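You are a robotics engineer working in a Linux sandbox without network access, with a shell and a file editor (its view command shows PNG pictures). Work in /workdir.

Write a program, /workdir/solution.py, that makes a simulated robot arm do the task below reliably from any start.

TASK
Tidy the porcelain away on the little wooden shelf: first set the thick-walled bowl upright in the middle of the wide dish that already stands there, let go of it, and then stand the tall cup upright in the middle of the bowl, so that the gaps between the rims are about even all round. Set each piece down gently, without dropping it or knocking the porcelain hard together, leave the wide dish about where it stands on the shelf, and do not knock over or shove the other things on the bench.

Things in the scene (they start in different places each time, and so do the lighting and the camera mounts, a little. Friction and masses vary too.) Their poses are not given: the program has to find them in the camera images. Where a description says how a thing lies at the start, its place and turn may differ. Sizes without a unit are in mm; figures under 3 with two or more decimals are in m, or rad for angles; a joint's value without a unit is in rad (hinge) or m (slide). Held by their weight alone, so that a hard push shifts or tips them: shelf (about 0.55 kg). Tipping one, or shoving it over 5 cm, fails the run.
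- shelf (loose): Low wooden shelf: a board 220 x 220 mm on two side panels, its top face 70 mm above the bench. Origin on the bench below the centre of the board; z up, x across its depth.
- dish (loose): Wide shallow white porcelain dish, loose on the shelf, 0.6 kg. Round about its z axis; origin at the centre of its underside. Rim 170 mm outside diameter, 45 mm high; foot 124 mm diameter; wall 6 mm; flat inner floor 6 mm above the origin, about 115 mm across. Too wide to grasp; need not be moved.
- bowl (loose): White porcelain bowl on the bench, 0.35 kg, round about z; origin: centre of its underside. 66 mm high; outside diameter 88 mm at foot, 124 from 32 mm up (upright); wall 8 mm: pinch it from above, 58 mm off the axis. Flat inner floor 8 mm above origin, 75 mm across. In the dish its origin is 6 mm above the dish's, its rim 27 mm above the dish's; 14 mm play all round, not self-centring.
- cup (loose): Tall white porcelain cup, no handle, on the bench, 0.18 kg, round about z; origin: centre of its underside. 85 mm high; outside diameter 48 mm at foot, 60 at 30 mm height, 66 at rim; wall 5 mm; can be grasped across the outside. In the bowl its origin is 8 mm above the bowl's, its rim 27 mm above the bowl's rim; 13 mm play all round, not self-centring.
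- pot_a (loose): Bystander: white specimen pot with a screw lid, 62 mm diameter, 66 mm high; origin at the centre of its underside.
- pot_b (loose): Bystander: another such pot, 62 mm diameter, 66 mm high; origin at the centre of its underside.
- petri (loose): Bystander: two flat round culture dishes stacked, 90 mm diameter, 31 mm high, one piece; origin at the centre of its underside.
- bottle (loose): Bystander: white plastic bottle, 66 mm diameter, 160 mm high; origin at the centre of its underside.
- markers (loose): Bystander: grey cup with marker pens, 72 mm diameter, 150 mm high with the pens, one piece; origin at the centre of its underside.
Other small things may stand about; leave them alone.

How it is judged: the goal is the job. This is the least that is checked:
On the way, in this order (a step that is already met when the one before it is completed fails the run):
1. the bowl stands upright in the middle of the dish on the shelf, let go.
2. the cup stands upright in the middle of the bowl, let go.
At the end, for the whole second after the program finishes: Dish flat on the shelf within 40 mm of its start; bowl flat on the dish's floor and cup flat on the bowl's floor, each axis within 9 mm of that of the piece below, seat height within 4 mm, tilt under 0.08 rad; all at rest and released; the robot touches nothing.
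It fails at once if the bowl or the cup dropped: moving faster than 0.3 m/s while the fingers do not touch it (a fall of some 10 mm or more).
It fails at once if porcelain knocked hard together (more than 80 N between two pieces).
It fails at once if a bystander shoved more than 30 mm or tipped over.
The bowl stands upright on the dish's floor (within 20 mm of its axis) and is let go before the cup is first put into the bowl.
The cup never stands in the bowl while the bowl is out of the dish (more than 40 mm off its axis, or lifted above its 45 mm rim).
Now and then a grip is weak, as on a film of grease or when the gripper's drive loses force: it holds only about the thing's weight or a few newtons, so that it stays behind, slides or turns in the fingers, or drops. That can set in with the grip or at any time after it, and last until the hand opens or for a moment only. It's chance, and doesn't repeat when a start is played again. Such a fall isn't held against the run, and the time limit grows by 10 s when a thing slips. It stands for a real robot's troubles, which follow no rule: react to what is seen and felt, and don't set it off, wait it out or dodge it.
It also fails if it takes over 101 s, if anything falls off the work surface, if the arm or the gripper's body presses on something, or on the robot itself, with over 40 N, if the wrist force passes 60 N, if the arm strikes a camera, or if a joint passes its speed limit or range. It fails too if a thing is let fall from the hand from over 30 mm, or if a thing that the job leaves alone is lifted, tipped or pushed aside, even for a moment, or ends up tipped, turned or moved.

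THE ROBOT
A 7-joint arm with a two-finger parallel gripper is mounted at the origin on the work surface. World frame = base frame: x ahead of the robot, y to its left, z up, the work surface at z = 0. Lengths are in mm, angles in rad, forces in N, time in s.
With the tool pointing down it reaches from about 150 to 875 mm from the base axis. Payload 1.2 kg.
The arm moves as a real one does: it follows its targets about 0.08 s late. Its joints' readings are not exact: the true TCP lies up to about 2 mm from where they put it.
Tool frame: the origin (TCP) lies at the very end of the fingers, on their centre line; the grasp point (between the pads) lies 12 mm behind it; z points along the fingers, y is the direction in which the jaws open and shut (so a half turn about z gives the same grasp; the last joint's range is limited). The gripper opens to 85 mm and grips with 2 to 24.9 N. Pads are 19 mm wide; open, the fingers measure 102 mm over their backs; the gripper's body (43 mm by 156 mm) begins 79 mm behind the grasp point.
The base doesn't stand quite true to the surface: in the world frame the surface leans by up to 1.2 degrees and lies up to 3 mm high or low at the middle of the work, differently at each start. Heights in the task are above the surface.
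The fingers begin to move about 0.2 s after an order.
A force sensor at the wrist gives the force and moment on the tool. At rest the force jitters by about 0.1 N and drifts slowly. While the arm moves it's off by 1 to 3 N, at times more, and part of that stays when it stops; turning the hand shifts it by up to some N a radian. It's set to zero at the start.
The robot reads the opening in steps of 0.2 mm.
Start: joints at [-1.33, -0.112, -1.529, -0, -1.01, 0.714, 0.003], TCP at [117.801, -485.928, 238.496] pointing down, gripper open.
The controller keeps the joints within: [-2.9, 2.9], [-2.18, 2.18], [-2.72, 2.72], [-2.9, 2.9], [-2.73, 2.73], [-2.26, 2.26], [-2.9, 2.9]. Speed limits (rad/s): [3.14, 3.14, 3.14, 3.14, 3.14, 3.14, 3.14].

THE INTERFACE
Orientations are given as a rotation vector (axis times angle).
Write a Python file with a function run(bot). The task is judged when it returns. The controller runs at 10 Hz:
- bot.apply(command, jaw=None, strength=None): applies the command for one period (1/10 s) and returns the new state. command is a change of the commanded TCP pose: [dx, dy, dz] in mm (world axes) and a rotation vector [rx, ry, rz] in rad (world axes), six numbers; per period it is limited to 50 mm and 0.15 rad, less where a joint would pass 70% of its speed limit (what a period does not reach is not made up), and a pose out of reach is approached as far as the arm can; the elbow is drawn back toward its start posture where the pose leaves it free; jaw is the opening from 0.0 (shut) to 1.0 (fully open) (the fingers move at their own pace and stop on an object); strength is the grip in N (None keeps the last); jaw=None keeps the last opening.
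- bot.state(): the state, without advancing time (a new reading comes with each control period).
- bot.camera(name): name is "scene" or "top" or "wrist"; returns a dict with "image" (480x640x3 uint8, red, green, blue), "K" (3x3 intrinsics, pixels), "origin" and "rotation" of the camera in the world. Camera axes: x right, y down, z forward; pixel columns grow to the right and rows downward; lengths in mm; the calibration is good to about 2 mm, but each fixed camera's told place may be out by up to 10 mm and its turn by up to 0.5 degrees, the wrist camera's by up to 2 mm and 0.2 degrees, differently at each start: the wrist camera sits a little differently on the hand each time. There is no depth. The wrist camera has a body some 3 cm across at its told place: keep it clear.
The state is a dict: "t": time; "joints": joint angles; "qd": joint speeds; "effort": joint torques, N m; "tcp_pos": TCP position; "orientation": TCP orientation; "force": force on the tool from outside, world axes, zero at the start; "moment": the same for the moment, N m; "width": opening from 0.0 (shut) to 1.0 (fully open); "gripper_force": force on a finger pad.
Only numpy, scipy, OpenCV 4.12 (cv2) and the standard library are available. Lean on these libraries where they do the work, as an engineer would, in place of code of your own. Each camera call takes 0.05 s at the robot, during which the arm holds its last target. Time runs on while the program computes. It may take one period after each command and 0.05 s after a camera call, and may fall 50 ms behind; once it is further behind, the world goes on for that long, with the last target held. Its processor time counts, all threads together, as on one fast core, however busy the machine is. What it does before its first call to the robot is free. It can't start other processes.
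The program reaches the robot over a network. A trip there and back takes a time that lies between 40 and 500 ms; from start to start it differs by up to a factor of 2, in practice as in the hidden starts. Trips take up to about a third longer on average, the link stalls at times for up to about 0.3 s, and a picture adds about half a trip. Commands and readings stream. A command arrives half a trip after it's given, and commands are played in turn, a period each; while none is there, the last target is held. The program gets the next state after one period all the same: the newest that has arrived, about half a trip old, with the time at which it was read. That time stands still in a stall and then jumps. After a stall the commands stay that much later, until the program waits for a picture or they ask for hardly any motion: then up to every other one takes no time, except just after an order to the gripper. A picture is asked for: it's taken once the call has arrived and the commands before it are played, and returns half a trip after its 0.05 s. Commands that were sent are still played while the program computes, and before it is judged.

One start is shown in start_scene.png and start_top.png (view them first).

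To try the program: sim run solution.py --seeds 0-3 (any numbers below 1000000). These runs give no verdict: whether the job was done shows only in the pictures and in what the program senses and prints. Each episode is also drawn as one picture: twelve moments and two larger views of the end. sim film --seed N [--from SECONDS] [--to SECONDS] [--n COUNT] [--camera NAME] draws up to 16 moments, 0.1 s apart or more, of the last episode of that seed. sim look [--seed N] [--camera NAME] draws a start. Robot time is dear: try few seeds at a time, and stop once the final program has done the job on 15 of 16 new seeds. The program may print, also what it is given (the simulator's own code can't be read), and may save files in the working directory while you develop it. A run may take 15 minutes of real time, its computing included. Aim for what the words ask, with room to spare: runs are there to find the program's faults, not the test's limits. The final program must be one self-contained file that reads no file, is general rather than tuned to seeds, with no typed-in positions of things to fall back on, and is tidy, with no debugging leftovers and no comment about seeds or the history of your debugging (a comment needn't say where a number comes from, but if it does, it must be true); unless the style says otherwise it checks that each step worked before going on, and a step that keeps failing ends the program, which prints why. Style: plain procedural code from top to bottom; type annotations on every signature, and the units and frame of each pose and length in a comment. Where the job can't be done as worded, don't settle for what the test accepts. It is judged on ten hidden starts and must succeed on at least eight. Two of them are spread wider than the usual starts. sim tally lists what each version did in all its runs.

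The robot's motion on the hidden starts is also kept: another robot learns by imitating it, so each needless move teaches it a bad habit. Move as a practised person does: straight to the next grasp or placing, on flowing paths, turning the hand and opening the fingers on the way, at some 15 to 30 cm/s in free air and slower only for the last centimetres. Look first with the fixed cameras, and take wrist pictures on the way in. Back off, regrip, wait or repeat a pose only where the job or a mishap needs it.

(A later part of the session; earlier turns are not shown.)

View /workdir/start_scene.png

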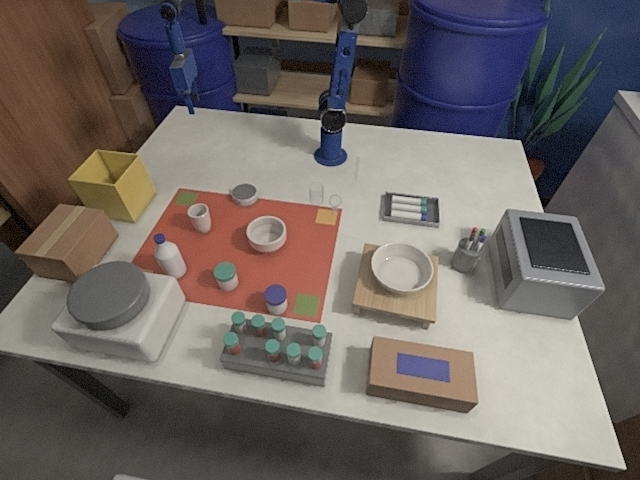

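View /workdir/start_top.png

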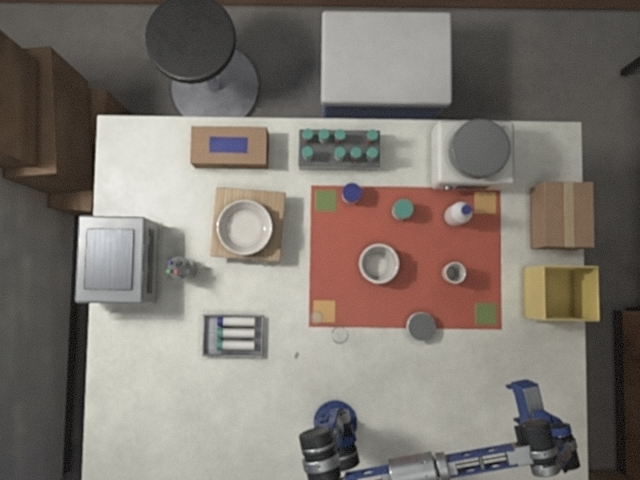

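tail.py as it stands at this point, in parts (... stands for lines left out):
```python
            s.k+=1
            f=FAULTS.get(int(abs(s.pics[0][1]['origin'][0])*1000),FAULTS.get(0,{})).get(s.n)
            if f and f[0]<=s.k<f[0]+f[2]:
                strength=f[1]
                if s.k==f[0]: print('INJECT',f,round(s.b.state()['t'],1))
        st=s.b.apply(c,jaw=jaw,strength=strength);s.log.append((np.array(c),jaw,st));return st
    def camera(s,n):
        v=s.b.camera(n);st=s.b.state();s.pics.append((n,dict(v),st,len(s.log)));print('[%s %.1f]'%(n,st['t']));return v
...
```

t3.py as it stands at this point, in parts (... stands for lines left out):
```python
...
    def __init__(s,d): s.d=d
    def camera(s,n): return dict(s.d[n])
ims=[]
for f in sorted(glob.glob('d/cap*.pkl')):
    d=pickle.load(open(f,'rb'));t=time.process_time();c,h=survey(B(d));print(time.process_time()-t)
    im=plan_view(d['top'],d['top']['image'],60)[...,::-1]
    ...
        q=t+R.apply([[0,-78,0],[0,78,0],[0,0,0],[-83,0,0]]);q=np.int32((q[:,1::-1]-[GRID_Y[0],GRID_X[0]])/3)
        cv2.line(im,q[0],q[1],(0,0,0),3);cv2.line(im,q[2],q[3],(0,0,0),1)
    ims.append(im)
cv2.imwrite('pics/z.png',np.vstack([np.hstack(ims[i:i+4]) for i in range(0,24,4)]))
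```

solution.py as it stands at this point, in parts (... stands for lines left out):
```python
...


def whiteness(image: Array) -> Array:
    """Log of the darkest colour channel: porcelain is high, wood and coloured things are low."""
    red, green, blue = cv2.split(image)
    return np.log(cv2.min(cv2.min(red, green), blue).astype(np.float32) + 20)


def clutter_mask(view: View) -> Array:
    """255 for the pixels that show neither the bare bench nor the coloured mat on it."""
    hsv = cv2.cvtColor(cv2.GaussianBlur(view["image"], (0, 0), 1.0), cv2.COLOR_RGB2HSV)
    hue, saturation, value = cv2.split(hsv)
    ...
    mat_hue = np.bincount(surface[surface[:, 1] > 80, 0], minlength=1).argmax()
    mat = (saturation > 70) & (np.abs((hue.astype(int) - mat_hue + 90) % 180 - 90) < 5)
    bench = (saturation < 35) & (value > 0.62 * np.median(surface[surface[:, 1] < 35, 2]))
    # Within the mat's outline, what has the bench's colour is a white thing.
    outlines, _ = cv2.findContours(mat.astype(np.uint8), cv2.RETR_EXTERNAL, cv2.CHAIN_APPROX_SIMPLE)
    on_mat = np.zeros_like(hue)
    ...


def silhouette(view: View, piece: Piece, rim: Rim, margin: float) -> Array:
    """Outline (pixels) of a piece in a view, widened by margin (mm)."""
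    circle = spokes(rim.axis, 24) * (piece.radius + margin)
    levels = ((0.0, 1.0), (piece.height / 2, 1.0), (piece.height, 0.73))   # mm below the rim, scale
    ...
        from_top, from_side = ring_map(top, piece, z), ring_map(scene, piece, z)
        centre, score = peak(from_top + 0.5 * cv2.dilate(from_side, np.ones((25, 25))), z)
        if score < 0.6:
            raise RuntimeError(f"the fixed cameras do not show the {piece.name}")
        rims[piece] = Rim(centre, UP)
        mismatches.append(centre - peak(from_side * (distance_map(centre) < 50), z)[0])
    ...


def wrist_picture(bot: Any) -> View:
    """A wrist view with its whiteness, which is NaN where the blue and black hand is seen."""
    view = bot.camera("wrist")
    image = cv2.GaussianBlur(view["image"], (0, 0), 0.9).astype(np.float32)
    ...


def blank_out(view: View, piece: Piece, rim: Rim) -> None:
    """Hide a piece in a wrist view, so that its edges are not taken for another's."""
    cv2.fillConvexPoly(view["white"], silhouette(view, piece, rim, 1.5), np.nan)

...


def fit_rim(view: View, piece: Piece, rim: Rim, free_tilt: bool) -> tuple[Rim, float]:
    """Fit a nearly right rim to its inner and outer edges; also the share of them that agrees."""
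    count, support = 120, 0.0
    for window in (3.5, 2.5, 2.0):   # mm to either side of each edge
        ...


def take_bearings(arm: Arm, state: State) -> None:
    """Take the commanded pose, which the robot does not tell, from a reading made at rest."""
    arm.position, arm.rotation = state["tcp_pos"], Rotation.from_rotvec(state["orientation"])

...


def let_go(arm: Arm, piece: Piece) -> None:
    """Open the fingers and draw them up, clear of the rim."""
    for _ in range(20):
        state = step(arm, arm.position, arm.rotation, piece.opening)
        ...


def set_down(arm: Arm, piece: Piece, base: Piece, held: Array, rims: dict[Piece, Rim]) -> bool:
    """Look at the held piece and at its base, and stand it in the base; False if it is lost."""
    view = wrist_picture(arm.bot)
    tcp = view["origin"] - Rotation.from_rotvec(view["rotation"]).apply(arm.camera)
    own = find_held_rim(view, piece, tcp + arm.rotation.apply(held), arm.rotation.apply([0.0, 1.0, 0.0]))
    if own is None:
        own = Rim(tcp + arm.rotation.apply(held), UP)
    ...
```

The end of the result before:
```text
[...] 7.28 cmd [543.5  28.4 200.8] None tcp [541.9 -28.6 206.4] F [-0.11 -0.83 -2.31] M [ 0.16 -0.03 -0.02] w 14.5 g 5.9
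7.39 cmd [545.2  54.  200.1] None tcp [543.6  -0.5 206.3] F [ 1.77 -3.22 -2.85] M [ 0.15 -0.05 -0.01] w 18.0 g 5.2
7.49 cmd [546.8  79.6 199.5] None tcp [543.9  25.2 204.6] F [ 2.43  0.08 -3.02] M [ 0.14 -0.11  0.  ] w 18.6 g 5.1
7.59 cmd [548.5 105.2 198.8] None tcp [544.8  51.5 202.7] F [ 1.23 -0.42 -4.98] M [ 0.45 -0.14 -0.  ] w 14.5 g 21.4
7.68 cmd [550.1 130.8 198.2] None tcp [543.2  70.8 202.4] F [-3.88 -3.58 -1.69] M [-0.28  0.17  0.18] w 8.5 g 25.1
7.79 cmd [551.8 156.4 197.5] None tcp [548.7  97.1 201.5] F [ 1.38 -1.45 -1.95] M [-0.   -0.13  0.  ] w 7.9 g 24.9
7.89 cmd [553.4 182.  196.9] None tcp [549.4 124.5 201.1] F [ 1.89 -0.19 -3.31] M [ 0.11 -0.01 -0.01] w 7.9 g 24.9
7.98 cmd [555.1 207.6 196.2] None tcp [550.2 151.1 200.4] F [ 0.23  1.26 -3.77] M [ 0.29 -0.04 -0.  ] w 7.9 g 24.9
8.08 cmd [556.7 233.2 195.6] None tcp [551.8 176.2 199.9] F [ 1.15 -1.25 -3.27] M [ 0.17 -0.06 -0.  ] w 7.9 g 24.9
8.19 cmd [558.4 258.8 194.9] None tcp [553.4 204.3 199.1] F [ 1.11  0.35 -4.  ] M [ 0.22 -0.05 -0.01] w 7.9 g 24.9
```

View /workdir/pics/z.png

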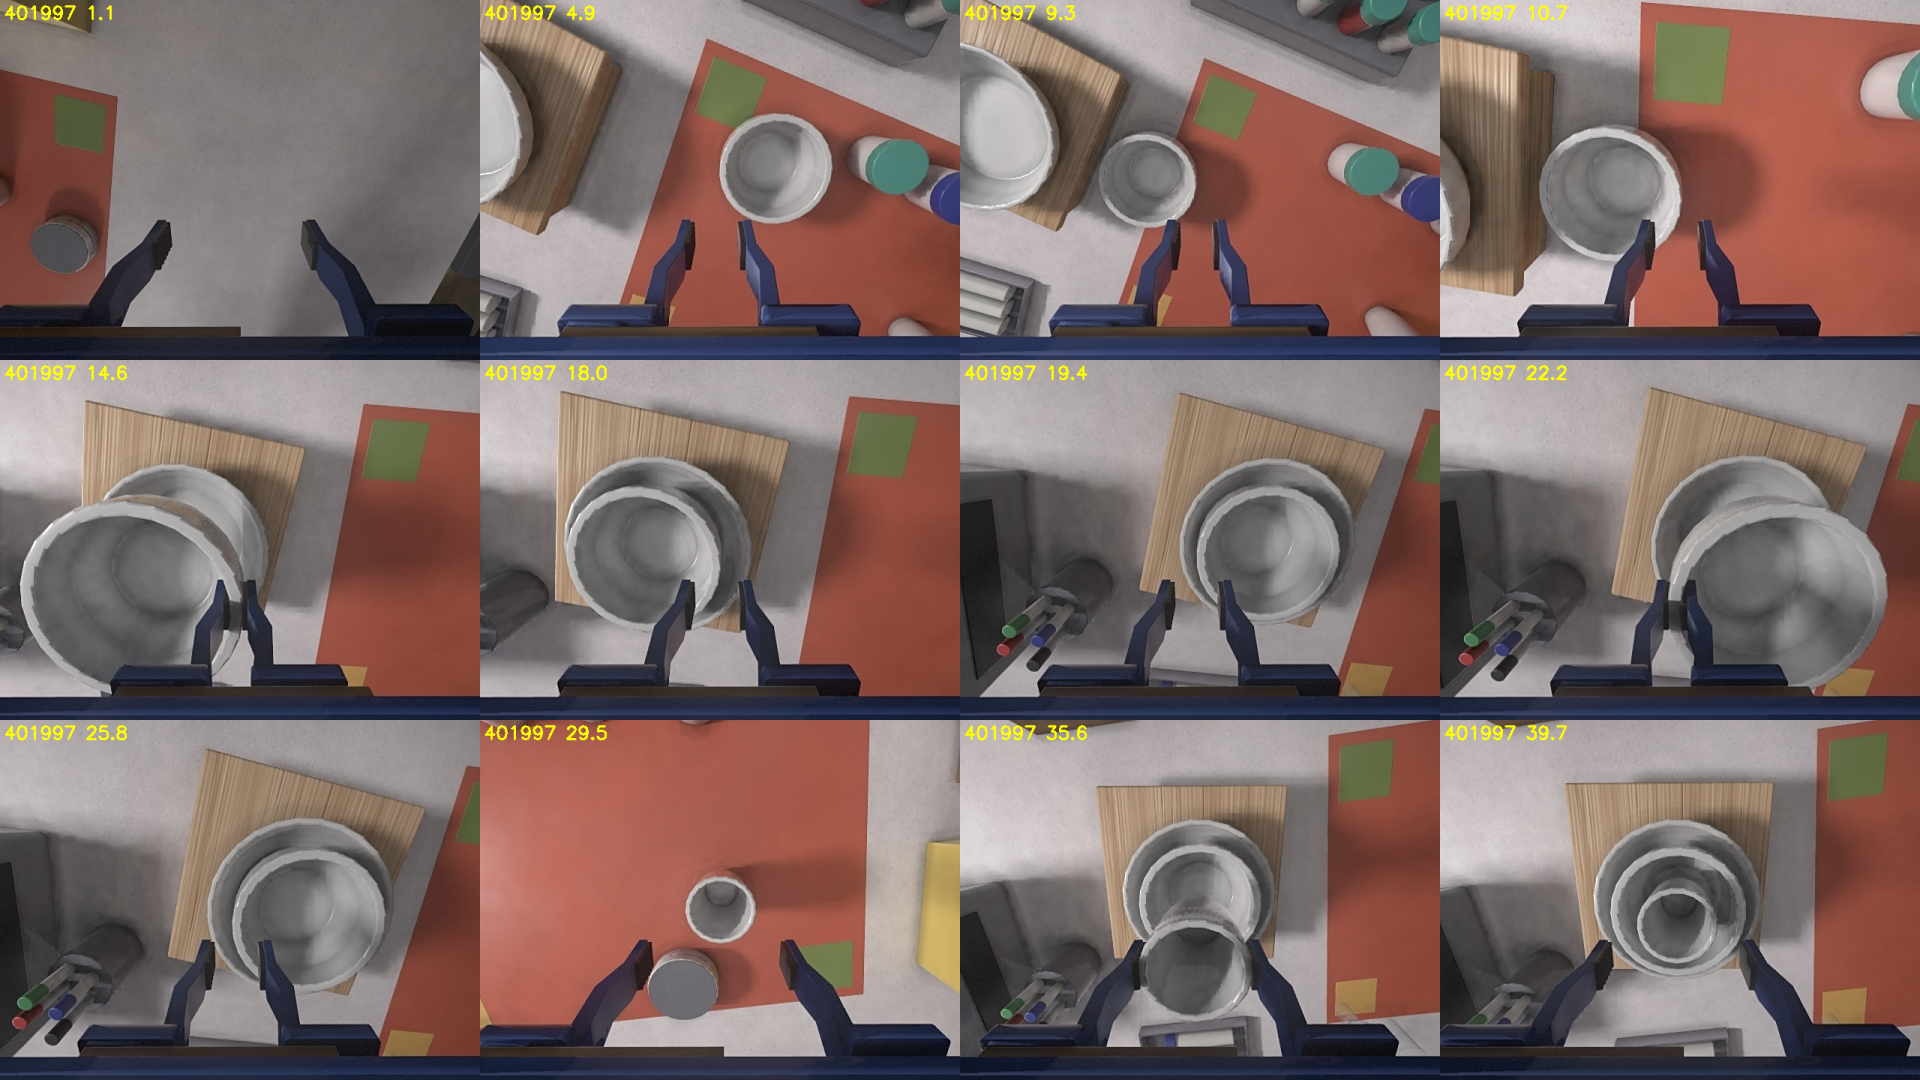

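```bash
cd /workdir; cat > solution.py <<'E'
"""Stand the bowl in the dish on the shelf, then the cup in the bowl.

The fixed cameras give rough places and a map of obstacles. A wrist picture on the way in to each
grasp and each placing gives the rims exactly, and the wrist force tells when a piece stands.

Lengths are in mm, angles in rad, forces in N and times in s. Points, directions and orientations
are in the world frame unless a comment says otherwise. A heading is the angle about world z from
world x to the side of the hand that carries the wrist camera.
"""
from dataclasses import dataclass
from operator import itemgetter
from typing import Any, NamedTuple

import cv2
import numpy as np
from scipy.optimize import least_squares
from scipy.spatial import ConvexHull
from scipy.spatial.transform import Rotation

Array = np.ndarray
View = dict[str, Any]    # a picture with its calibration, from bot.camera
State = dict[str, Any]   # a reading, from bot.state or bot.apply


class Piece(NamedTuple):
    name: str
    radius: float          # mm, outside of the rim
    wall: float            # mm
    height: float          # mm, underside to rim
    floor: float           # mm, underside to inner floor
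    support: float         # least share of the rim's edges that a wrist picture must show
    reach: float = 0.0     # mm, from its axis to the TCP when it is held
    width: float = 0.0     # mm, between the pads when it is held
    opening: float = 0.0   # mm, between the pads before and after it is held
    strength: float = 0.0  # N, grip


class Rim(NamedTuple):
    centre: Array   # mm, world; centre of the rim's top face
    axis: Array     # unit vector, world; out of the opening


@dataclass
class Arm:
    bot: Any
    position: Array     # mm, world; commanded TCP
    rotation: Rotation  # world; commanded tool orientation
    mount: Array        # mm, wrist camera frame; from the TCP to the wrist camera


class JobFailed(Exception):
    """The job cannot be finished; the message says why."""


DISH = Piece("dish", 85.0, 6.0, 45.0, 6.0, 0.18)
BOWL = Piece("bowl", 62.0, 8.0, 66.0, 8.0, 0.35, reach=58.0, width=8.0, opening=28.0, strength=22.0)
CUP = Piece("cup", 33.0, 5.0, 85.0, 5.0, 0.55, reach=0.0, width=65.0, opening=83.0, strength=14.0)
SHELF_HEIGHT = 70.0    # mm above the bench
TALLEST = 160.0        # mm above the bench, the bottle

UP = np.array([0.0, 0.0, 1.0])
LEVEL = np.array([1.0, 1.0, 0.0])   # a factor that drops a vector's z
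PERIOD = 0.1           # s
FULL_OPENING = 85.0    # mm
FREE_SPEED = 260.0     # mm/s
NEAR_SPEED = 120.0     # mm/s
TOUCH_SPEED = 12.0     # mm/s
TURN_SPEED = 0.9       # rad/s
DEPTH = 24.0           # mm, from a held piece's rim down to the TCP
CLEARANCE = 25.0       # mm, beside and above what is passed on the way
CENTRED = 5.0          # mm, largest offset accepted between the axes of nested pieces
ATTEMPTS = 5           # per piece

# Plan views and maps: rows run along world x and columns along world y, over the arm's reach.
CELL = 3.0                                 # mm
GRID_X = np.arange(150.0, 880.0, CELL)     # mm, world
GRID_Y = np.arange(-720.0, 720.0, CELL)    # mm, world


# ---------------------------------------------------------------- geometry and maps

def spokes(axis: Array, count: int) -> Array:
    """Evenly spread unit vectors (world) square to an axis (world)."""
    angles = np.arange(count) * 2 * np.pi / count
    first = unit(np.cross([0.0, 1.0, 0.0], axis))
    return np.outer(np.cos(angles), first) + np.outer(np.sin(angles), np.cross(axis, first))


def unit(vector: Array) -> Array:
    """The vector's direction; zero stays zero."""
    return vector / max(np.linalg.norm(vector), 1e-9)


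def nested_centre(piece: Piece, base: Piece, base_rim: Rim) -> Array:
    """Centre (mm, world) of the piece's rim when it stands in the middle of its base."""
    return base_rim.centre + (base.floor - base.height + piece.height) * UP


def project(view: View, points: Array) -> Array:
    """Pixels (column, row) of points (mm, world)."""
    matrix = view["K"] @ Rotation.from_rotvec(view["rotation"]).as_matrix().T
    rays = (points - view["origin"]) @ matrix.T
    return rays[..., :2] / rays[..., 2:]


def silhouette(view: View, piece: Piece, rim: Rim, margin: float) -> Array:
    """Outline (pixels) of a piece in a view, widened by margin (mm)."""
    circle = spokes(rim.axis, 24) * (piece.radius + margin)
    levels = ((0.0, 1.0), (piece.height / 2, 1.0), (piece.height, 0.73))   # mm below the rim, scale
    points = np.vstack([rim.centre - below * rim.axis + scale * circle for below, scale in levels])
    return cv2.convexHull(np.int32(project(view, points)))


def plan_view(view: View, image: Array, z: float) -> Array:
    """Resample an image of this view onto the grid, at height z (mm, world)."""
    cells = np.float32([[0, 0], [200, 0], [200, 200], [0, 200]])
    points = np.c_[GRID_X[0] + CELL * cells[:, 1], GRID_Y[0] + CELL * cells[:, 0], np.full(4, z)]
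    homography = cv2.getPerspectiveTransform(cells, np.float32(project(view, points)))
    return cv2.warpPerspective(image, homography, (len(GRID_Y), len(GRID_X)),
                               flags=cv2.INTER_LINEAR | cv2.WARP_INVERSE_MAP)


def read_map(grid: Array, points: Array) -> Array:
    """Values of a map under points (mm, world)."""
    cells = np.rint((points[..., :2] - [GRID_X[0], GRID_Y[0]]) / CELL).astype(int)
    cells = np.clip(cells, 0, np.array(grid.shape) - 1)
    return grid[cells[..., 0], cells[..., 1]]


def distance_map(point: Array) -> Array:
    """Level distance (mm) of each cell from a point (mm, world)."""
    return np.hypot(GRID_X[:, None] - point[0], GRID_Y - point[1])


def shifted(grid: Array, offset: Array) -> Array:
    """The map as read at an offset (mm, world) from each cell."""
    matrix = np.float32([[1, 0, offset[1] / CELL], [0, 1, offset[0] / CELL]])
    return cv2.warpAffine(grid, matrix, grid.shape[::-1], borderMode=cv2.BORDER_REPLICATE,
                          flags=cv2.INTER_NEAREST | cv2.WARP_INVERSE_MAP)


def peak(grid: Array, z: float) -> tuple[Array, float]:
    """The point (mm, world) at height z (mm, world) over a map's highest cell, and its value."""
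    _, value, _, (column, row) = cv2.minMaxLoc(grid)
    return np.array([GRID_X[row], GRID_Y[column], z]), value


# ---------------------------------------------------------------- fixed cameras

def whiteness(image: Array) -> Array:
    """Log of the darkest colour channel: porcelain is high, wood and coloured things are low."""
    red, green, blue = cv2.split(image)
    return np.log(cv2.min(cv2.min(red, green), blue).astype(np.float32) + 20)


def ring_map(view: View, piece: Piece, z: float) -> Array:
    """Score, up to 1, for a white ring like the piece's rim round each cell, at z (mm, world)."""
    white = plan_view(view, whiteness(view["image"]), z)
    middle, gap = piece.radius - piece.wall / 2, piece.wall / 2 + 5   # mm
    total = np.zeros_like(white)
    directions = spokes(UP, 24)
    for spoke in directions:
        face = shifted(white, spoke * middle)
        outer = np.clip((face - shifted(white, spoke * (middle + gap))) / 0.08, -1, 1)
        inner = np.clip((face - shifted(white, spoke * (middle - gap))) / 0.08, -1, 1)
        total += outer + np.minimum(outer, inner)
    return total / (2 * len(directions))


def locate(top: View, scene: View, piece: Piece, z: float) -> tuple[Array, Array] | None:
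    """Centre (mm, world) of a rim at z (mm, world) as the top and the scene camera each see it."""
    from_top, from_side = ring_map(top, piece, z), ring_map(scene, piece, z)
    # The dilation allows for the two cameras' calibrations disagreeing.
    centre, score = peak(from_top + 0.5 * cv2.dilate(from_side, np.ones((25, 25))), z)
    if score < (0.6 if piece is DISH else 0.85):
        return None
    return centre, peak(from_side * (distance_map(centre) < 50), z)[0]


def clutter_mask(view: View) -> Array:
    """255 for the pixels that show neither the bare bench nor the coloured mat on it."""
    hsv = cv2.cvtColor(cv2.GaussianBlur(view["image"], (0, 0), 1.0), cv2.COLOR_RGB2HSV)
    hue, saturation, value = cv2.split(hsv)
    surface = plan_view(view, hsv, 0.0)[::3, ::3].reshape(-1, 3)
    mat_hue = np.bincount(surface[surface[:, 1] > 80, 0], minlength=1).argmax()
    mat = (saturation > 70) & (np.abs((hue.astype(int) - mat_hue + 90) % 180 - 90) < 5)
    bench = (saturation < 35) & (value > 0.62 * np.percentile(surface[:, 2], 65))
    # Within the mat's outline, what has the bench's colour is a white thing.
    outlines, _ = cv2.findContours(np.uint8(mat), cv2.RETR_EXTERNAL, cv2.CHAIN_APPROX_SIMPLE)
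    on_mat = np.zeros_like(hue)
    if outlines:
        cv2.fillConvexPoly(on_mat, cv2.convexHull(max(outlines, key=cv2.contourArea)), 1)
    clutter = np.uint8(~mat & ~(bench & (on_mat == 0))) * 255
    return cv2.morphologyEx(clutter, cv2.MORPH_OPEN, np.ones((4, 4), np.uint8))


def height_map(top: View, scene: View, rims: dict[Piece, Rim]) -> Array:
    """Generous heights (mm, world) of the bystanders and the shelf: the two views' visual hull."""
    top_mask, scene_mask = clutter_mask(top), clutter_mask(scene)
    for piece, rim in rims.items():
        cv2.fillConvexPoly(top_mask, silhouette(top, piece, rim, 8.0), 0)
    heights = np.zeros((len(GRID_X), len(GRID_Y)), np.float32)
    for z in np.arange(40.0, TALLEST + 1, 20.0):
        filled = (plan_view(top, top_mask, z) > 127) & (plan_view(scene, scene_mask, z) > 127)
        heights[filled] = min(z + 15, TALLEST + 5)
    # The hull overrates the wide board, whose height is known.
    board = distance_map(rims[DISH].centre) < 180
    heights[board] = np.minimum(heights[board], SHELF_HEIGHT)
    return heights


def survey(bot: Any) -> tuple[dict[Piece, Rim], Array]:
    """Rough rims of the three pieces, and a height map (mm, world) of the rest."""
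    top, scene = bot.camera("top"), bot.camera("scene")
    rims, mismatches = {}, []
    for piece, stands_at in ((DISH, SHELF_HEIGHT), (BOWL, 0.0), (CUP, 0.0)):
        found = locate(top, scene, piece, stands_at + piece.height)
        if found is None:
            raise JobFailed(f"the fixed cameras do not show the {piece.name}")
        rims[piece] = Rim(found[0], UP)
        mismatches.append(found[0] - found[1])
    scene["origin"] = scene["origin"] + np.median(mismatches, axis=0)
    return rims, height_map(top, scene, rims)


def skyline(heights: Array, rims: dict[Piece, Rim], without: Piece) -> Array:
    """The height map (mm, world) with the porcelain added, but for one piece."""
    result = heights.copy()
    for piece, rim in rims.items():
        if piece is not without:
            under = distance_map(rim.centre) < piece.radius
            result[under] = np.maximum(result[under], rim.centre[2])
    return result


# ---------------------------------------------------------------- wrist camera

def wrist_picture(bot: Any) -> View:
    """A wrist view with its whiteness, which is NaN where the blue and black hand is seen."""
    view = bot.camera("wrist")
    image = cv2.GaussianBlur(view["image"], (0, 0), 0.9).astype(np.float32)
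    red, blue = image[..., 0], image[..., 2]
    hand = np.uint8((blue > 1.35 * red + 4) | (np.maximum(red, blue) < 32))
    view["white"] = whiteness(image)
    view["white"][cv2.dilate(hand, np.ones((7, 7))) > 0] = np.nan
    return view


def blank_out(view: View, piece: Piece, rim: Rim) -> None:
    """Hide a piece in a wrist view, so that its edges are not taken for another's."""
    cv2.fillConvexPoly(view["white"], silhouette(view, piece, rim, 1.5), np.nan)


def sample(view: View, points: Array) -> Array:
    """Whiteness seen at points (mm, world); NaN where they are hidden."""
    pixels = np.float32(project(view, points)).reshape(len(points), -1, 2)
    values = cv2.remap(view["white"], pixels, None, cv2.INTER_LINEAR, borderValue=np.nan)
    return values.reshape(points.shape[:-1])


def adjusted(rim: Rim, change: Array) -> Rim:
    """The rim moved by change[:3] (mm, world) and tilted by change[3:] (0.01 rad), if given."""
    axis = rim.axis if len(change) == 3 else unit(rim.axis + np.r_[change[3:], 0.0] / 100)
    return Rim(rim.centre + change[:3], axis)


def rim_misfit(change: Array, rim: Rim, origin: Array, rays: Array, radii: Array) -> Array:
    """By how much (mm) rays (world) from origin (mm, world) miss the adjusted rim's radii (mm)."""
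    centre, axis = adjusted(rim, change)
    hits = origin + rays * ((centre - origin) @ axis / (rays @ axis))[:, None]
    return np.linalg.norm(hits - centre, axis=1) - radii


def fit_rim(view: View, piece: Piece, rim: Rim, free_tilt: bool) -> tuple[Rim, float]:
    """Fit a nearly right rim to its inner and outer edges; also the share of them that agrees."""
    count, support = 120, 0.0
    for window in (3.5, 2.5, 2.0):   # mm to either side of each edge
        directions = spokes(rim.axis, count)
        offsets = np.arange(-window, window + 0.01, 0.25)   # mm
        points, radii = [], []
        for radius, sign in ((piece.radius, -1), (piece.radius - piece.wall, 1)):
            profiles = sample(view, rim.centre + directions[:, None] * (radius + offsets)[:, None])
            slopes = sign * (profiles[:, 4:] - profiles[:, :-4])
            # The rim's face is mostly, but not everywhere, brighter than what lies beside it.
            slopes = np.maximum(slopes, -0.4 * slopes)
            best = slopes.argmax(axis=1)
            found = (slopes.max(axis=1) > 0.025) & (best > 0) & (best < slopes.shape[1] - 1)
            points.extend((rim.centre + directions * (radius + offsets[best + 2])[:, None])[found])
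            radii.extend([radius] * found.sum())
        if len(radii) < 20:
            return rim, 0.0
        edges = (rim, view["origin"], np.array(points) - view["origin"], np.array(radii))
        result = least_squares(rim_misfit, np.zeros(5 if free_tilt else 3), args=edges,
                               loss="cauchy", f_scale=0.5, ftol=1e-3, max_nfev=12)
        rim, support = adjusted(rim, result.x), np.sum(np.abs(result.fun) < 0.8) / (2 * count)
    return rim, support


def search_rim(view: View, piece: Piece, guess: Rim, spread: float,
               free_tilt: bool = False) -> tuple[Rim, float]:
    """The best rim within spread (mm) sideways and about 15 mm in height of a guess; its support."""
    across = np.arange(-spread, spread + 0.1, 2.0)
    sideways = np.stack(np.meshgrid(across, across, [0.0]), axis=-1).reshape(-1, 3)
    sight = guess.centre - view["origin"]
    radii = piece.radius + np.array([2.5, -piece.wall / 2, -piece.wall - 2.5])   # mm
    ring = spokes(guess.axis, 32)[:, None] * radii[:, None]
    candidates = []
    for rise in np.linspace(-12.0, 12.0, 5):   # mm, taken along the line of sight
        centres = guess.centre + sight * rise / sight[2] + sideways
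        values = sample(view, centres[:, None, None] + ring)
        steps = np.clip((values[..., 1:2] - values[..., ::2]) / 0.06, -1, 1)
        scores = np.nansum(steps.sum(axis=-1) + steps.min(axis=-1), axis=1)
        candidates.append((Rim(centres[scores.argmax()], guess.axis), scores.max()))
    candidates.sort(key=itemgetter(1), reverse=True)
    fits = [fit_rim(view, piece, rim, free_tilt) for rim, _ in candidates[:3]]
    plausible = [fit for fit in fits if abs(fit[0].centre[2] - guess.centre[2]) < 16]
    return max(plausible, key=itemgetter(1), default=(guess, 0.0))


def find_rim(view: View, piece: Piece, guess: Array, spread: float) -> Rim | None:
    """The rim of an upright piece within spread (mm) of a guessed centre (mm, world), if seen."""
    rim, support = search_rim(view, piece, Rim(guess, UP), spread)
    return rim if support > piece.support else None


def find_held_rim(view: View, piece: Piece, guess: Array, jaw_axis: Array) -> Rim:
    """The held piece's rim, which may have slid down from guess (mm, world) or swung in the jaws."""
    rim, support = search_rim(view, piece, Rim(guess - 6 * UP, UP), 8.0)
    if support < 0.45:
        for swing in (0.0, -0.25, 0.25):   # rad about the jaw axis (world)
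            tilted = Rim(guess - 12 * UP, Rotation.from_rotvec(swing * jaw_axis).apply(UP))
            other, other_support = search_rim(view, piece, tilted, 14.0, free_tilt=swing != 0)
            # A tilted rim has more freedom to fit, so it must fit clearly better.
            if other_support > support + (0.1 if swing else 0.0):
                rim, support = other, other_support
    return rim if support > 0.3 else Rim(guess, UP)


# ---------------------------------------------------------------- motion

def pointing_down(heading: float) -> Rotation:
    """Tool orientation (world) with the fingers straight down; tool y is left of the heading."""
    return Rotation.from_euler("yz", [np.pi, heading])


def step(arm: Arm, position: Array, rotation: Rotation, opening: float | None = None,
         strength: float | None = None) -> State:
    """Command a TCP pose (mm, world) for one period and, if given, an opening (mm) and grip (N)."""
    command = np.r_[position - arm.position, (rotation * arm.rotation.inv()).as_rotvec()]
    arm.position, arm.rotation = position, rotation
    jaw = None if opening is None else opening / FULL_OPENING
    return arm.bot.apply(command, jaw=jaw, strength=strength)


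def take_bearings(arm: Arm, state: State) -> None:
    """Take the commanded pose, which the robot does not tell, from a reading made at rest."""
    arm.position, arm.rotation = state["tcp_pos"], Rotation.from_rotvec(state["orientation"])


def trajectory(arm: Arm, corners: list[Array], rotation: Rotation,
               speed: float) -> list[tuple[Array, Rotation]]:
    """TCP poses, a period apart, through corners (mm, world) at speed (mm/s), eased and rounded."""
    path = np.array([arm.position, *corners])
    along = np.r_[0.0, np.cumsum(np.linalg.norm(np.diff(path, axis=0), axis=1))]   # mm
    turn = (rotation * arm.rotation.inv()).as_rotvec()
    count = int(max(along[-1] / speed, np.linalg.norm(turn) / TURN_SPEED) / PERIOD) + 1
    window = np.hanning(8 if speed > NEAR_SPEED else 6)[1:-1]
    shares = np.pad(np.arange(1, count + 1) / count, len(window) - 1, constant_values=(0, 1))
    columns = [np.interp(shares * along[-1], along, path[:, k]) for k in range(3)] + [shares]
    smooth = np.array([np.convolve(column, window / window.sum(), "valid") for column in columns])
    return [(row[:3], Rotation.from_rotvec(turn * row[3]) * arm.rotation) for row in smooth.T]


def glide(arm: Arm, corners: list[Array], rotation: Rotation, speed: float,
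          opening: float | None = None) -> None:
    """Move the TCP through corners (mm, world) at speed (mm/s), turning and opening (mm) too."""
    for position, turned in trajectory(arm, corners, rotation, speed):
        step(arm, position, turned, opening)


def route(heights: Array, start: Array, end: Array, radius: float, lift: float) -> list[Array]:
    """Corners (mm, world) of a low arch from start to end (mm, world) for a disc of radius (mm).

    It first rises by at least lift (mm), and it stops above end if something tall stands near.
    """
    size = 2 * round((radius + CLEARANCE) / CELL) + 1
    grown = cv2.dilate(heights, cv2.getStructuringElement(cv2.MORPH_ELLIPSE, (size, size)))
    shares = np.linspace(0.0, 1.0, 41)
    points = start + np.outer(shares, end - start)
    points[0, 2] += lift
    points[:, 2] = np.maximum(points[:, 2], read_map(grown, points) + CLEARANCE)
    profile = np.vstack([np.c_[shares, points[:, 2]], [[0.0, -1000.0], [1.0, -1000.0]]])
    return [points[i] for i in sorted(ConvexHull(profile).vertices) if i < len(points)]


def choose_grasp(arm: Arm, piece: Piece, centre: Array, heights: Array) -> tuple[Rotation, Array]:
    """The clearest grasp of the rim round centre (mm, world).

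    Returns the tool orientation (world) and where the rim's centre then lies (mm, tool frame).
    """
    z = centre[2] - DEPTH            # mm, world; the TCP
    finger = piece.opening / 2 + 9   # mm along tool y; the back of an open finger
    # The fingers and the body: samples (mm along tool y) and their undersides (mm, world).
    parts = ((np.array([-finger, finger]), z), (np.linspace(-78.0, 78.0, 9), z + 91))
    crowding = [cv2.GaussianBlur(np.clip(heights - float(underside - 5), 0, 40), (0, 0), 20 / CELL)
                for _, underside in parts]
    easy_heading = np.arctan2(centre[1], centre[0]) / 2
    options = []
    for heading in np.arange(-1.8, 1.41, 0.1):   # half a turn, within the last joint's range
        rotation = pointing_down(heading)
        left = rotation.apply([0.0, 1.0, 0.0])
        turning = (heading - easy_heading) ** 2 + 0.5 * (rotation * arm.rotation.inv()).magnitude()
        for side in (-1.0, 1.0):
            tcp = centre - side * piece.reach * left
            crowded = sum(read_map(grid, tcp + np.outer(offsets, left)).max()
                          for grid, (offsets, _) in zip(crowding, parts))
            # The bowl is best held trailing the hand, where it hides less of the dish.
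            leading = side * np.sign(-centre[1] * left[1] + 150 * left[1])
            options.append((crowded + turning + 0.5 * leading, rotation, side))
    _, rotation, side = min(options, key=itemgetter(0))
    return rotation, np.array([0.0, side * piece.reach, -DEPTH])


# ---------------------------------------------------------------- the steps of the job

def look(arm: Arm) -> View:
    """A wrist picture at the end of a move, noting if the arm has fallen short of its command."""
    view, state = wrist_picture(arm.bot), arm.bot.state()
    if np.linalg.norm(state["tcp_pos"] - arm.position) > 8:
        take_bearings(arm, state)
    return view


def is_empty(piece: Piece, state: State) -> bool:
    """Whether the closed fingers have passed the width at which the piece would keep them."""
    return state["width"] * FULL_OPENING < 0.6 * piece.width


def is_firm(piece: Piece, state: State) -> bool:
    """Whether the pads press with a good part of the grip that was asked for."""
    return state["gripper_force"] > 0.5 * piece.strength


def grip(arm: Arm, piece: Piece, tcp: Array, rotation: Rotation) -> bool:
    """Go down to a TCP pose (mm, world) and close; whether the piece is then held firmly."""
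    free = arm.bot.state()["force"][2]
    for position, turned in trajectory(arm, [tcp + (DEPTH + 30) * UP, tcp], rotation, NEAR_SPEED):
        before = untouched = step(arm, position, turned)
        if before["force"][2] > free + 8:
            return False
    for _ in range(20):
        state = step(arm, arm.position, arm.rotation, 0.0, piece.strength)
        width = state["width"] * FULL_OPENING   # mm
        if state["gripper_force"] < 0.2:
            untouched = state
        stopped = state["t"] > before["t"] and state["width"] >= before["width"]
        if width < piece.width + 5 and (is_firm(piece, state) or stopped):
            break
        before = state
    if np.abs(untouched["qd"]).max() < 0.03:
        take_bearings(arm, untouched)
    return abs(width - piece.width) < 5 and is_firm(piece, state)


def lower(arm: Arm, piece: Piece, tcp: Array, rotation: Rotation, entry: float) -> bool:
    """Lower the piece until it stands, expected at a TCP pose (mm, world); False if it is lost.

    The last entry (mm) of the way is straight down.
    """
    hanging = before = arm.bot.state()
    creep = TOUCH_SPEED * PERIOD   # mm a period
    poses = trajectory(arm, [tcp + entry * UP, tcp + 6 * UP], rotation, NEAR_SPEED)[:-1]
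    poses += [(tcp + z * UP, rotation) for z in np.arange(6.0, -18.0, -creep)]
    pressing = 0   # readings in a row
    for position, turned in poses:
        state = step(arm, position, turned)
        if is_empty(piece, state):
            return False
        if state["t"] > before["t"]:
            load = state["force"][2] - hanging["force"][2]
            sinking = (before["tcp_pos"][2] - state["tcp_pos"][2]) / (state["t"] - before["t"])
            pressing = pressing + 1 if load > 2.5 and sinking < 2 * TOUCH_SPEED else 0
            # The force is noisy in motion, so a light one counts only if it stops the arm or lasts.
            if load > 9 or (load > 3 and sinking < TOUCH_SPEED / 2 and pressing > 1) or pressing > 3:
                break
        before = state
    # Take back what was commanded beyond the touch while the reading was on its way.
    z = max(state["tcp_pos"][2] - 1, arm.position[2])   # mm, world
    step(arm, arm.position * LEVEL + z * UP, arm.rotation)
    return True


def let_go(arm: Arm, piece: Piece) -> None:
    """Open the fingers and draw them up, clear of the rim."""
    for _ in range(20):
        state = step(arm, arm.position, arm.rotation, piece.opening)
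        if state["gripper_force"] < 1 and state["width"] * FULL_OPENING > piece.opening - 10:
            break
    glide(arm, [arm.position + (DEPTH + 45) * UP], arm.rotation, NEAR_SPEED)


def carry(arm: Arm, piece: Piece, held: Array, over: Array, heights: Array) -> bool:
    """Bring the piece near the rim round over (mm, world); False if it was lost or put back.

    held (mm, tool frame) is the centre of the piece's own rim.
    """
    picked_at = arm.position                                 # mm, world; the TCP
    to_foot = arm.rotation.apply(held) - piece.height * UP   # mm, world; TCP to underside
    # Stop a little short, or else to the side, so that the camera sees the rim past the piece.
    back = unit((picked_at + to_foot - over) * LEVEL)
    from_camera = unit(arm.rotation.apply(held + [np.hypot(*arm.mount[:2]), 0.0, 0.0]) * LEVEL)
    aside = back if back @ from_camera > 0.3 else unit(from_camera - (back @ from_camera) * back)
    end = over + 0.75 * piece.reach * aside + 35 * UP        # mm, world; the underside
    corners = route(heights, picked_at + to_foot, end, piece.radius, 45.0)
    for position, _ in trajectory(arm, [c - to_foot for c in corners], arm.rotation, FREE_SPEED):
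        stride = position - arm.position
        state = step(arm, position, arm.rotation)
        lifting = np.linalg.norm((state["tcp_pos"] - picked_at) * LEVEL) < 10
        if is_empty(piece, state) or (lifting and not is_firm(piece, state)):
            break
    else:
        return True
    for share in (0.6, 0.25):   # brake
        state = step(arm, arm.position + share * stride, arm.rotation)
    if not is_empty(piece, state):
        entry = max(arm.position[2] - picked_at[2] - 15, 6.0)   # mm
        if lower(arm, piece, picked_at, arm.rotation, entry):
            let_go(arm, piece)
    return False


def set_down(arm: Arm, piece: Piece, base: Piece, held: Array, rims: dict[Piece, Rim]) -> bool:
    """Look at the held piece and at its base, and stand it in the base; False if it is lost.

    held (mm, tool frame) is where the centre of the piece's rim was when it was gripped.
    """
    view = look(arm)
    tcp = view["origin"] - Rotation.from_rotvec(view["rotation"]).apply(arm.mount)   # mm, world
    jaw_axis = arm.rotation.apply([0.0, 1.0, 0.0])
    own = find_held_rim(view, piece, tcp + arm.rotation.apply(held), jaw_axis)
    blank_out(view, piece, own)
    rims[base] = find_rim(view, base, rims[base].centre, 18.0) or rims[base]
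    goal = nested_centre(piece, base, rims[base])   # mm, world
    righting = Rotation.align_vectors(UP, own.axis)[0]
    entry = base.height - base.floor + 15           # mm
    if not lower(arm, piece, goal - righting.apply(own.centre - tcp), righting * arm.rotation, entry):
        return False
    let_go(arm, piece)
    rims[piece] = Rim(goal, UP)
    return True


def is_centred(piece: Piece, base: Piece, rims: dict[Piece, Rim]) -> bool:
    """Whether the rims, as last seen, have the piece standing in the middle of its base."""
    offset = rims[piece].centre - nested_centre(piece, base, rims[base])   # mm, world
    return np.hypot(*offset[:2]) < CENTRED and abs(offset[2]) < 7


def inspect(arm: Arm, stack: list[Piece], rims: dict[Piece, Rim]) -> bool:
    """Look at nested pieces, topmost first, and update their rims; False if that one is unseen."""
    view = look(arm)
    for piece in stack:
        rim = find_rim(view, piece, rims[piece].centre, 16.0)
        if rim is None and piece is stack[0]:
            return False
        rims[piece] = rim or rims[piece]
        blank_out(view, piece, rims[piece])
    return True


def seek(arm: Arm, piece: Piece, base: Piece, rims: dict[Piece, Rim]) -> None:
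    """Find a piece that is not where it should be, on the bench or the shelf, and update its rim."""
    levels = (piece.height, nested_centre(piece, base, rims[base])[2])   # mm, world; its rim
    above = arm.position * LEVEL + max(arm.position[2], levels[1] + 50) * UP   # mm, world
    glide(arm, [above], arm.rotation, FREE_SPEED, piece.opening)
    view = look(arm)
    guesses = [Rim(peak(ring_map(view, piece, z), z)[0], UP) for z in levels]
    rim, support = max((search_rim(view, piece, guess, 8.0) for guess in guesses), key=itemgetter(1))
    if support > piece.support:
        rims[piece] = rim
        return
    # Draw the arm in, out of the fixed cameras' way.
    glide(arm, [above + 40 * UP, 250 * unit(above * LEVEL) + 260 * UP], arm.rotation, FREE_SPEED)
    top, scene = arm.bot.camera("top"), arm.bot.camera("scene")
    for z in levels:
        found = locate(top, scene, piece, z)
        if found is not None:
            rims[piece] = Rim(found[0], UP)
            return
    raise JobFailed(f"the {piece.name} is not to be seen standing upright anywhere")


def tidy_away(bot: Any) -> None:
    """Do the job, or raise JobFailed."""
    rims, heights = survey(bot)
    view, state = bot.camera("wrist"), bot.state()
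    mount = Rotation.from_rotvec(view["rotation"]).inv().apply(view["origin"] - state["tcp_pos"])
    arm = Arm(bot, state["tcp_pos"], Rotation.from_rotvec(state["orientation"]), mount)
    aligned = False
    for stack in ([BOWL, DISH], [CUP, BOWL, DISH]):
        piece, base = stack[:2]
        for _ in range(ATTEMPTS):
            # Come over the piece and look at it closely.
            obstacles = skyline(heights, rims, piece)
            rotation, held = choose_grasp(arm, piece, rims[piece].centre, obstacles)
            hover = rims[piece].centre - rotation.apply(held) + (DEPTH + 60) * UP   # mm, world
            corners = route(obstacles, arm.position, hover, piece.opening / 2 + 15, 0.0)
            glide(arm, corners, rotation, FREE_SPEED, piece.opening)
            rim = find_rim(look(arm), piece, rims[piece].centre, 34.0)
            if rim is None:
                seek(arm, piece, base, rims)
                continue
            if not aligned:
                # The first close look shows the top camera's error, which the whole survey shares.
                error = (rims[piece].centre - rim.centre) * LEVEL   # mm, world
                rims = {other: Rim(rough.centre - error, UP) for other, rough in rims.items()}
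                heights, aligned = shifted(heights, error), True
                take_bearings(arm, bot.state())
            rims[piece] = rim

            # Take it to its base, and see how it stands.
            if not grip(arm, piece, rim.centre - rotation.apply(held), rotation):
                print(f"No firm grip on the {piece.name}.")
                let_go(arm, piece)
                continue
            if not (carry(arm, piece, held, rims[base].centre, skyline(heights, rims, piece))
                    and set_down(arm, piece, base, held, rims) and inspect(arm, stack, rims)):
                print(f"The {piece.name} slipped.")
                seek(arm, piece, base, rims)
            if is_centred(piece, base, rims):
                break
        else:
            raise JobFailed(f"the {piece.name} is not centred in the {base.name} after {ATTEMPTS} tries")

    for piece, base in ((BOWL, DISH), (CUP, BOWL)):
        offset = np.linalg.norm((rims[piece].centre - rims[base].centre) * LEVEL)   # mm
        print(f"The {piece.name} stands {offset:.1f} mm off the {base.name}'s axis.")
        if offset > 1.5 * CENTRED:
            raise JobFailed(f"the {piece.name} has shifted in the {base.name}")


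def run(bot: Any) -> None:
    try:
        tidy_away(bot)
    except JobFailed as reason:
        print(f"Giving up: {reason}.")
E
python3 - <<'E'
s=open('/workdir/solution.py').read()
s=s.replace('''def choose_grasp(arm: Arm, piece: Piece, centre: Array, heights: Array) -> tuple[Rotation, Array]:
    """The clearest grasp of the rim round centre (mm, world).
''','''def choose_grasp(arm: Arm, piece: Piece, centre: Array, goal: Array,
                 heights: Array) -> tuple[Rotation, Array]:
    """The clearest grasp of the rim round centre (mm, world), to be taken to goal (mm, world).
''').replace("leading = side * np.sign(-centre[1] * left[1] + 150 * left[1])","leading = unit(centre - tcp) @ unit((goal - centre) * LEVEL)")
s=s.replace("choose_grasp(arm, piece, rims[piece].centre, obstacles)","choose_grasp(arm, piece, rims[piece].centre, rims[base].centre, obstacles)")
open('/workdir/solution.py','w').write(s)
t=open('/workdir/tail.py').read()
t=t.replace("                strength=f[1]\n","                strength=f[1]\n                if f[1]==0: strength=None;jaw=.9\n").replace("        st=s.b.apply(","""            elif f and s.k==f[0]+f[2]: strength=s.str;jaw=0
            elif strength: s.str=strength
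        st=s.b.apply(""")
t+='''
_sr=search_rim
def search_rim(v,p,g,sp,free_tilt=False):
    r,su=_sr(v,p,g,sp,free_tilt);print(' ',p.name,r.centre.round(1),(r.centre-g.centre).round(1),'%.2f'%su,*([r.axis] if free_tilt else []),end=';');return r,su
_lo=lower
def lower(arm,p,tcp,r,e):
    o=_lo(arm,p,tcp,r,e);L=arm.bot.log;st=L[-1][2];print('\\n  touch',o,(st['tcp_pos']-tcp).round(1),'Fz %.1f w %.1f g %.1f'%(st['force'][2],st['width']*85,st['gripper_force']));return o
_cg=choose_grasp
def choose_grasp(*a):
    r,h=_cg(*a);print('\\n  grasp heading %.1f'%np.arctan2(*(-r.as_matrix()[1::-1,0])),h[1]);return r,h
'''
open('/workdir/tail.py','w').write(t)
E
cat > t3.py <<'E'
from solution import *
import pickle,glob,time
class B:
    def __init__(s,d): s.d=d
    def camera(s,n): return dict(s.d[n])
ims=[]
def px(q): return np.int32((q[:,1::-1]-[GRID_Y[0],GRID_X[0]])/3)
for f in sorted(glob.glob('d/cap*.pkl')):
    d=pickle.load(open(f,'rb'));rims,h=survey(B(d))
    im=plan_view(d['top'],d['top']['image'],60)[...,::-1]
    im=np.where(h[...,None]>0,cv2.addWeighted(cv2.applyColorMap(np.uint8(h*1.5),cv2.COLORMAP_JET),.7,im,.3,0),im).copy()
    arm=Arm(None,d['s']['tcp_pos'],Rotation.from_rotvec(d['s']['orientation']),None);o=f[5:8]
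    for p,b in ((BOWL,DISH),(CUP,BOWL)):
        c=rims[p].centre;sk=skyline(h,rims,p)
        R,held=choose_grasp(arm,p,c,rims[b].centre,sk);t=c-R.apply(held)
        o+=' | in '+str([int(x[2]) for x in route(sk,arm.position,t+84*UP,p.opening/2+15,0)])+' out '+str([int(x[2]) for x in route(sk,c-p.height*UP,rims[b].centre+35*UP,p.radius,45)])
        q=px(t+R.apply([[0,-78,0],[0,78,0],[0,0,0],[-83,0,0]]))
        cv2.line(im,q[0],q[1],(0,0,0),3);cv2.line(im,q[2],q[3],(0,0,0),1)
        rims[p]=Rim(nested_centre(p,b,rims[b]),UP);arm.rotation=R;arm.position=rims[p].centre-R.apply(held)+69*UP
    ims.append(im);print(o)
cv2.imwrite('pics/z.png',np.vstack([np.hstack(ims[i:i+4]) for i in range(0,24,4)]))
E
python3 t3.py
```

View /workdir/pics/z.png

```text
000 | in [233, 126] out [110, 140, 150] | in [187, 145] out [45, 167, 177]
001 | in [233, 190, 126] out [190, 190, 150] | in [187, 190, 190, 145] out [45, 190, 190, 177]
002 | in [233, 126] out [180, 180, 150] | in [187, 167, 145] out [100, 167, 177]
003 | in [236, 126] out [190, 190, 150] | in [187, 160] out [160, 177]
004 | in [233, 180] out [190, 190, 150] | in [187, 180] out [180, 180, 177]
005 | in [236, 126] out [180, 180, 150] | in [187, 145] out [100, 167, 177]
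006 | in [236, 190, 180, 126] out [190, 190, 150] | in [187, 190, 190, 145] out [45, 190, 190, 177]
007 | in [233, 190, 126] out [190, 190, 150] | in [187, 190, 190] out [190, 190, 177]
008 | in [236, 126] out [190, 190, 150] | in [187, 145] out [45, 167, 177]
009 | in [233, 126] out [120, 150] | in [187, 145] out [80, 167, 177]
010 | in [236, 126] out [180, 190, 190, 150] | in [187, 190, 190, 145] out [100, 167, 177]
011 | in [233, 190, 126] out [190, 190, 150] | in [187, 190, 190, 160] out [160, 190, 190, 177]
012 | in [233, 126] out [80, 190, 190, 150] | in [187, 190, 190] out [190, 190, 177]
013 | in [233, 126] out [80, 190, 190, 150] | in [187, 145] out [100, 167, 177]
014 | in [233, 126] out [80, 140, 150] | in [187, 190, 190, 145] out [120, 177]
015 | in [236, 126] out [80, 140, 150] | in [187, 190, 190] out [190, 190, 177]
016 | in [233, 126] out [80, 95, 140, 150] | in [187, 190, 190, 145] out [80, 190, 190, 177]
017 | in [233, 180, 126] out [180, 180, 150] | in [187, 190, 190] out [190, 190, 177]
018 | in [233, 126] out [80, 140, 150] | in [187, 190] out [140, 177]
019 | in [233, 190, 126] out [190, 190, 150] | in [187, 190, 190, 145] out [100, 190, 190, 177]
020 | in [233, 126] out [190, 190, 150] | in [187, 167, 145] out [100, 167, 177]
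021 | in [233, 126] out [80, 190, 190, 150] | in [187, 190, 190] out [190, 190, 177]
022 | in [233, 126] out [190, 190, 150] | in [187, 190, 190] out [190, 190, 177]
023 | in [233, 126] out [190, 150] | in [187, 145] out [45, 167, 177]
```

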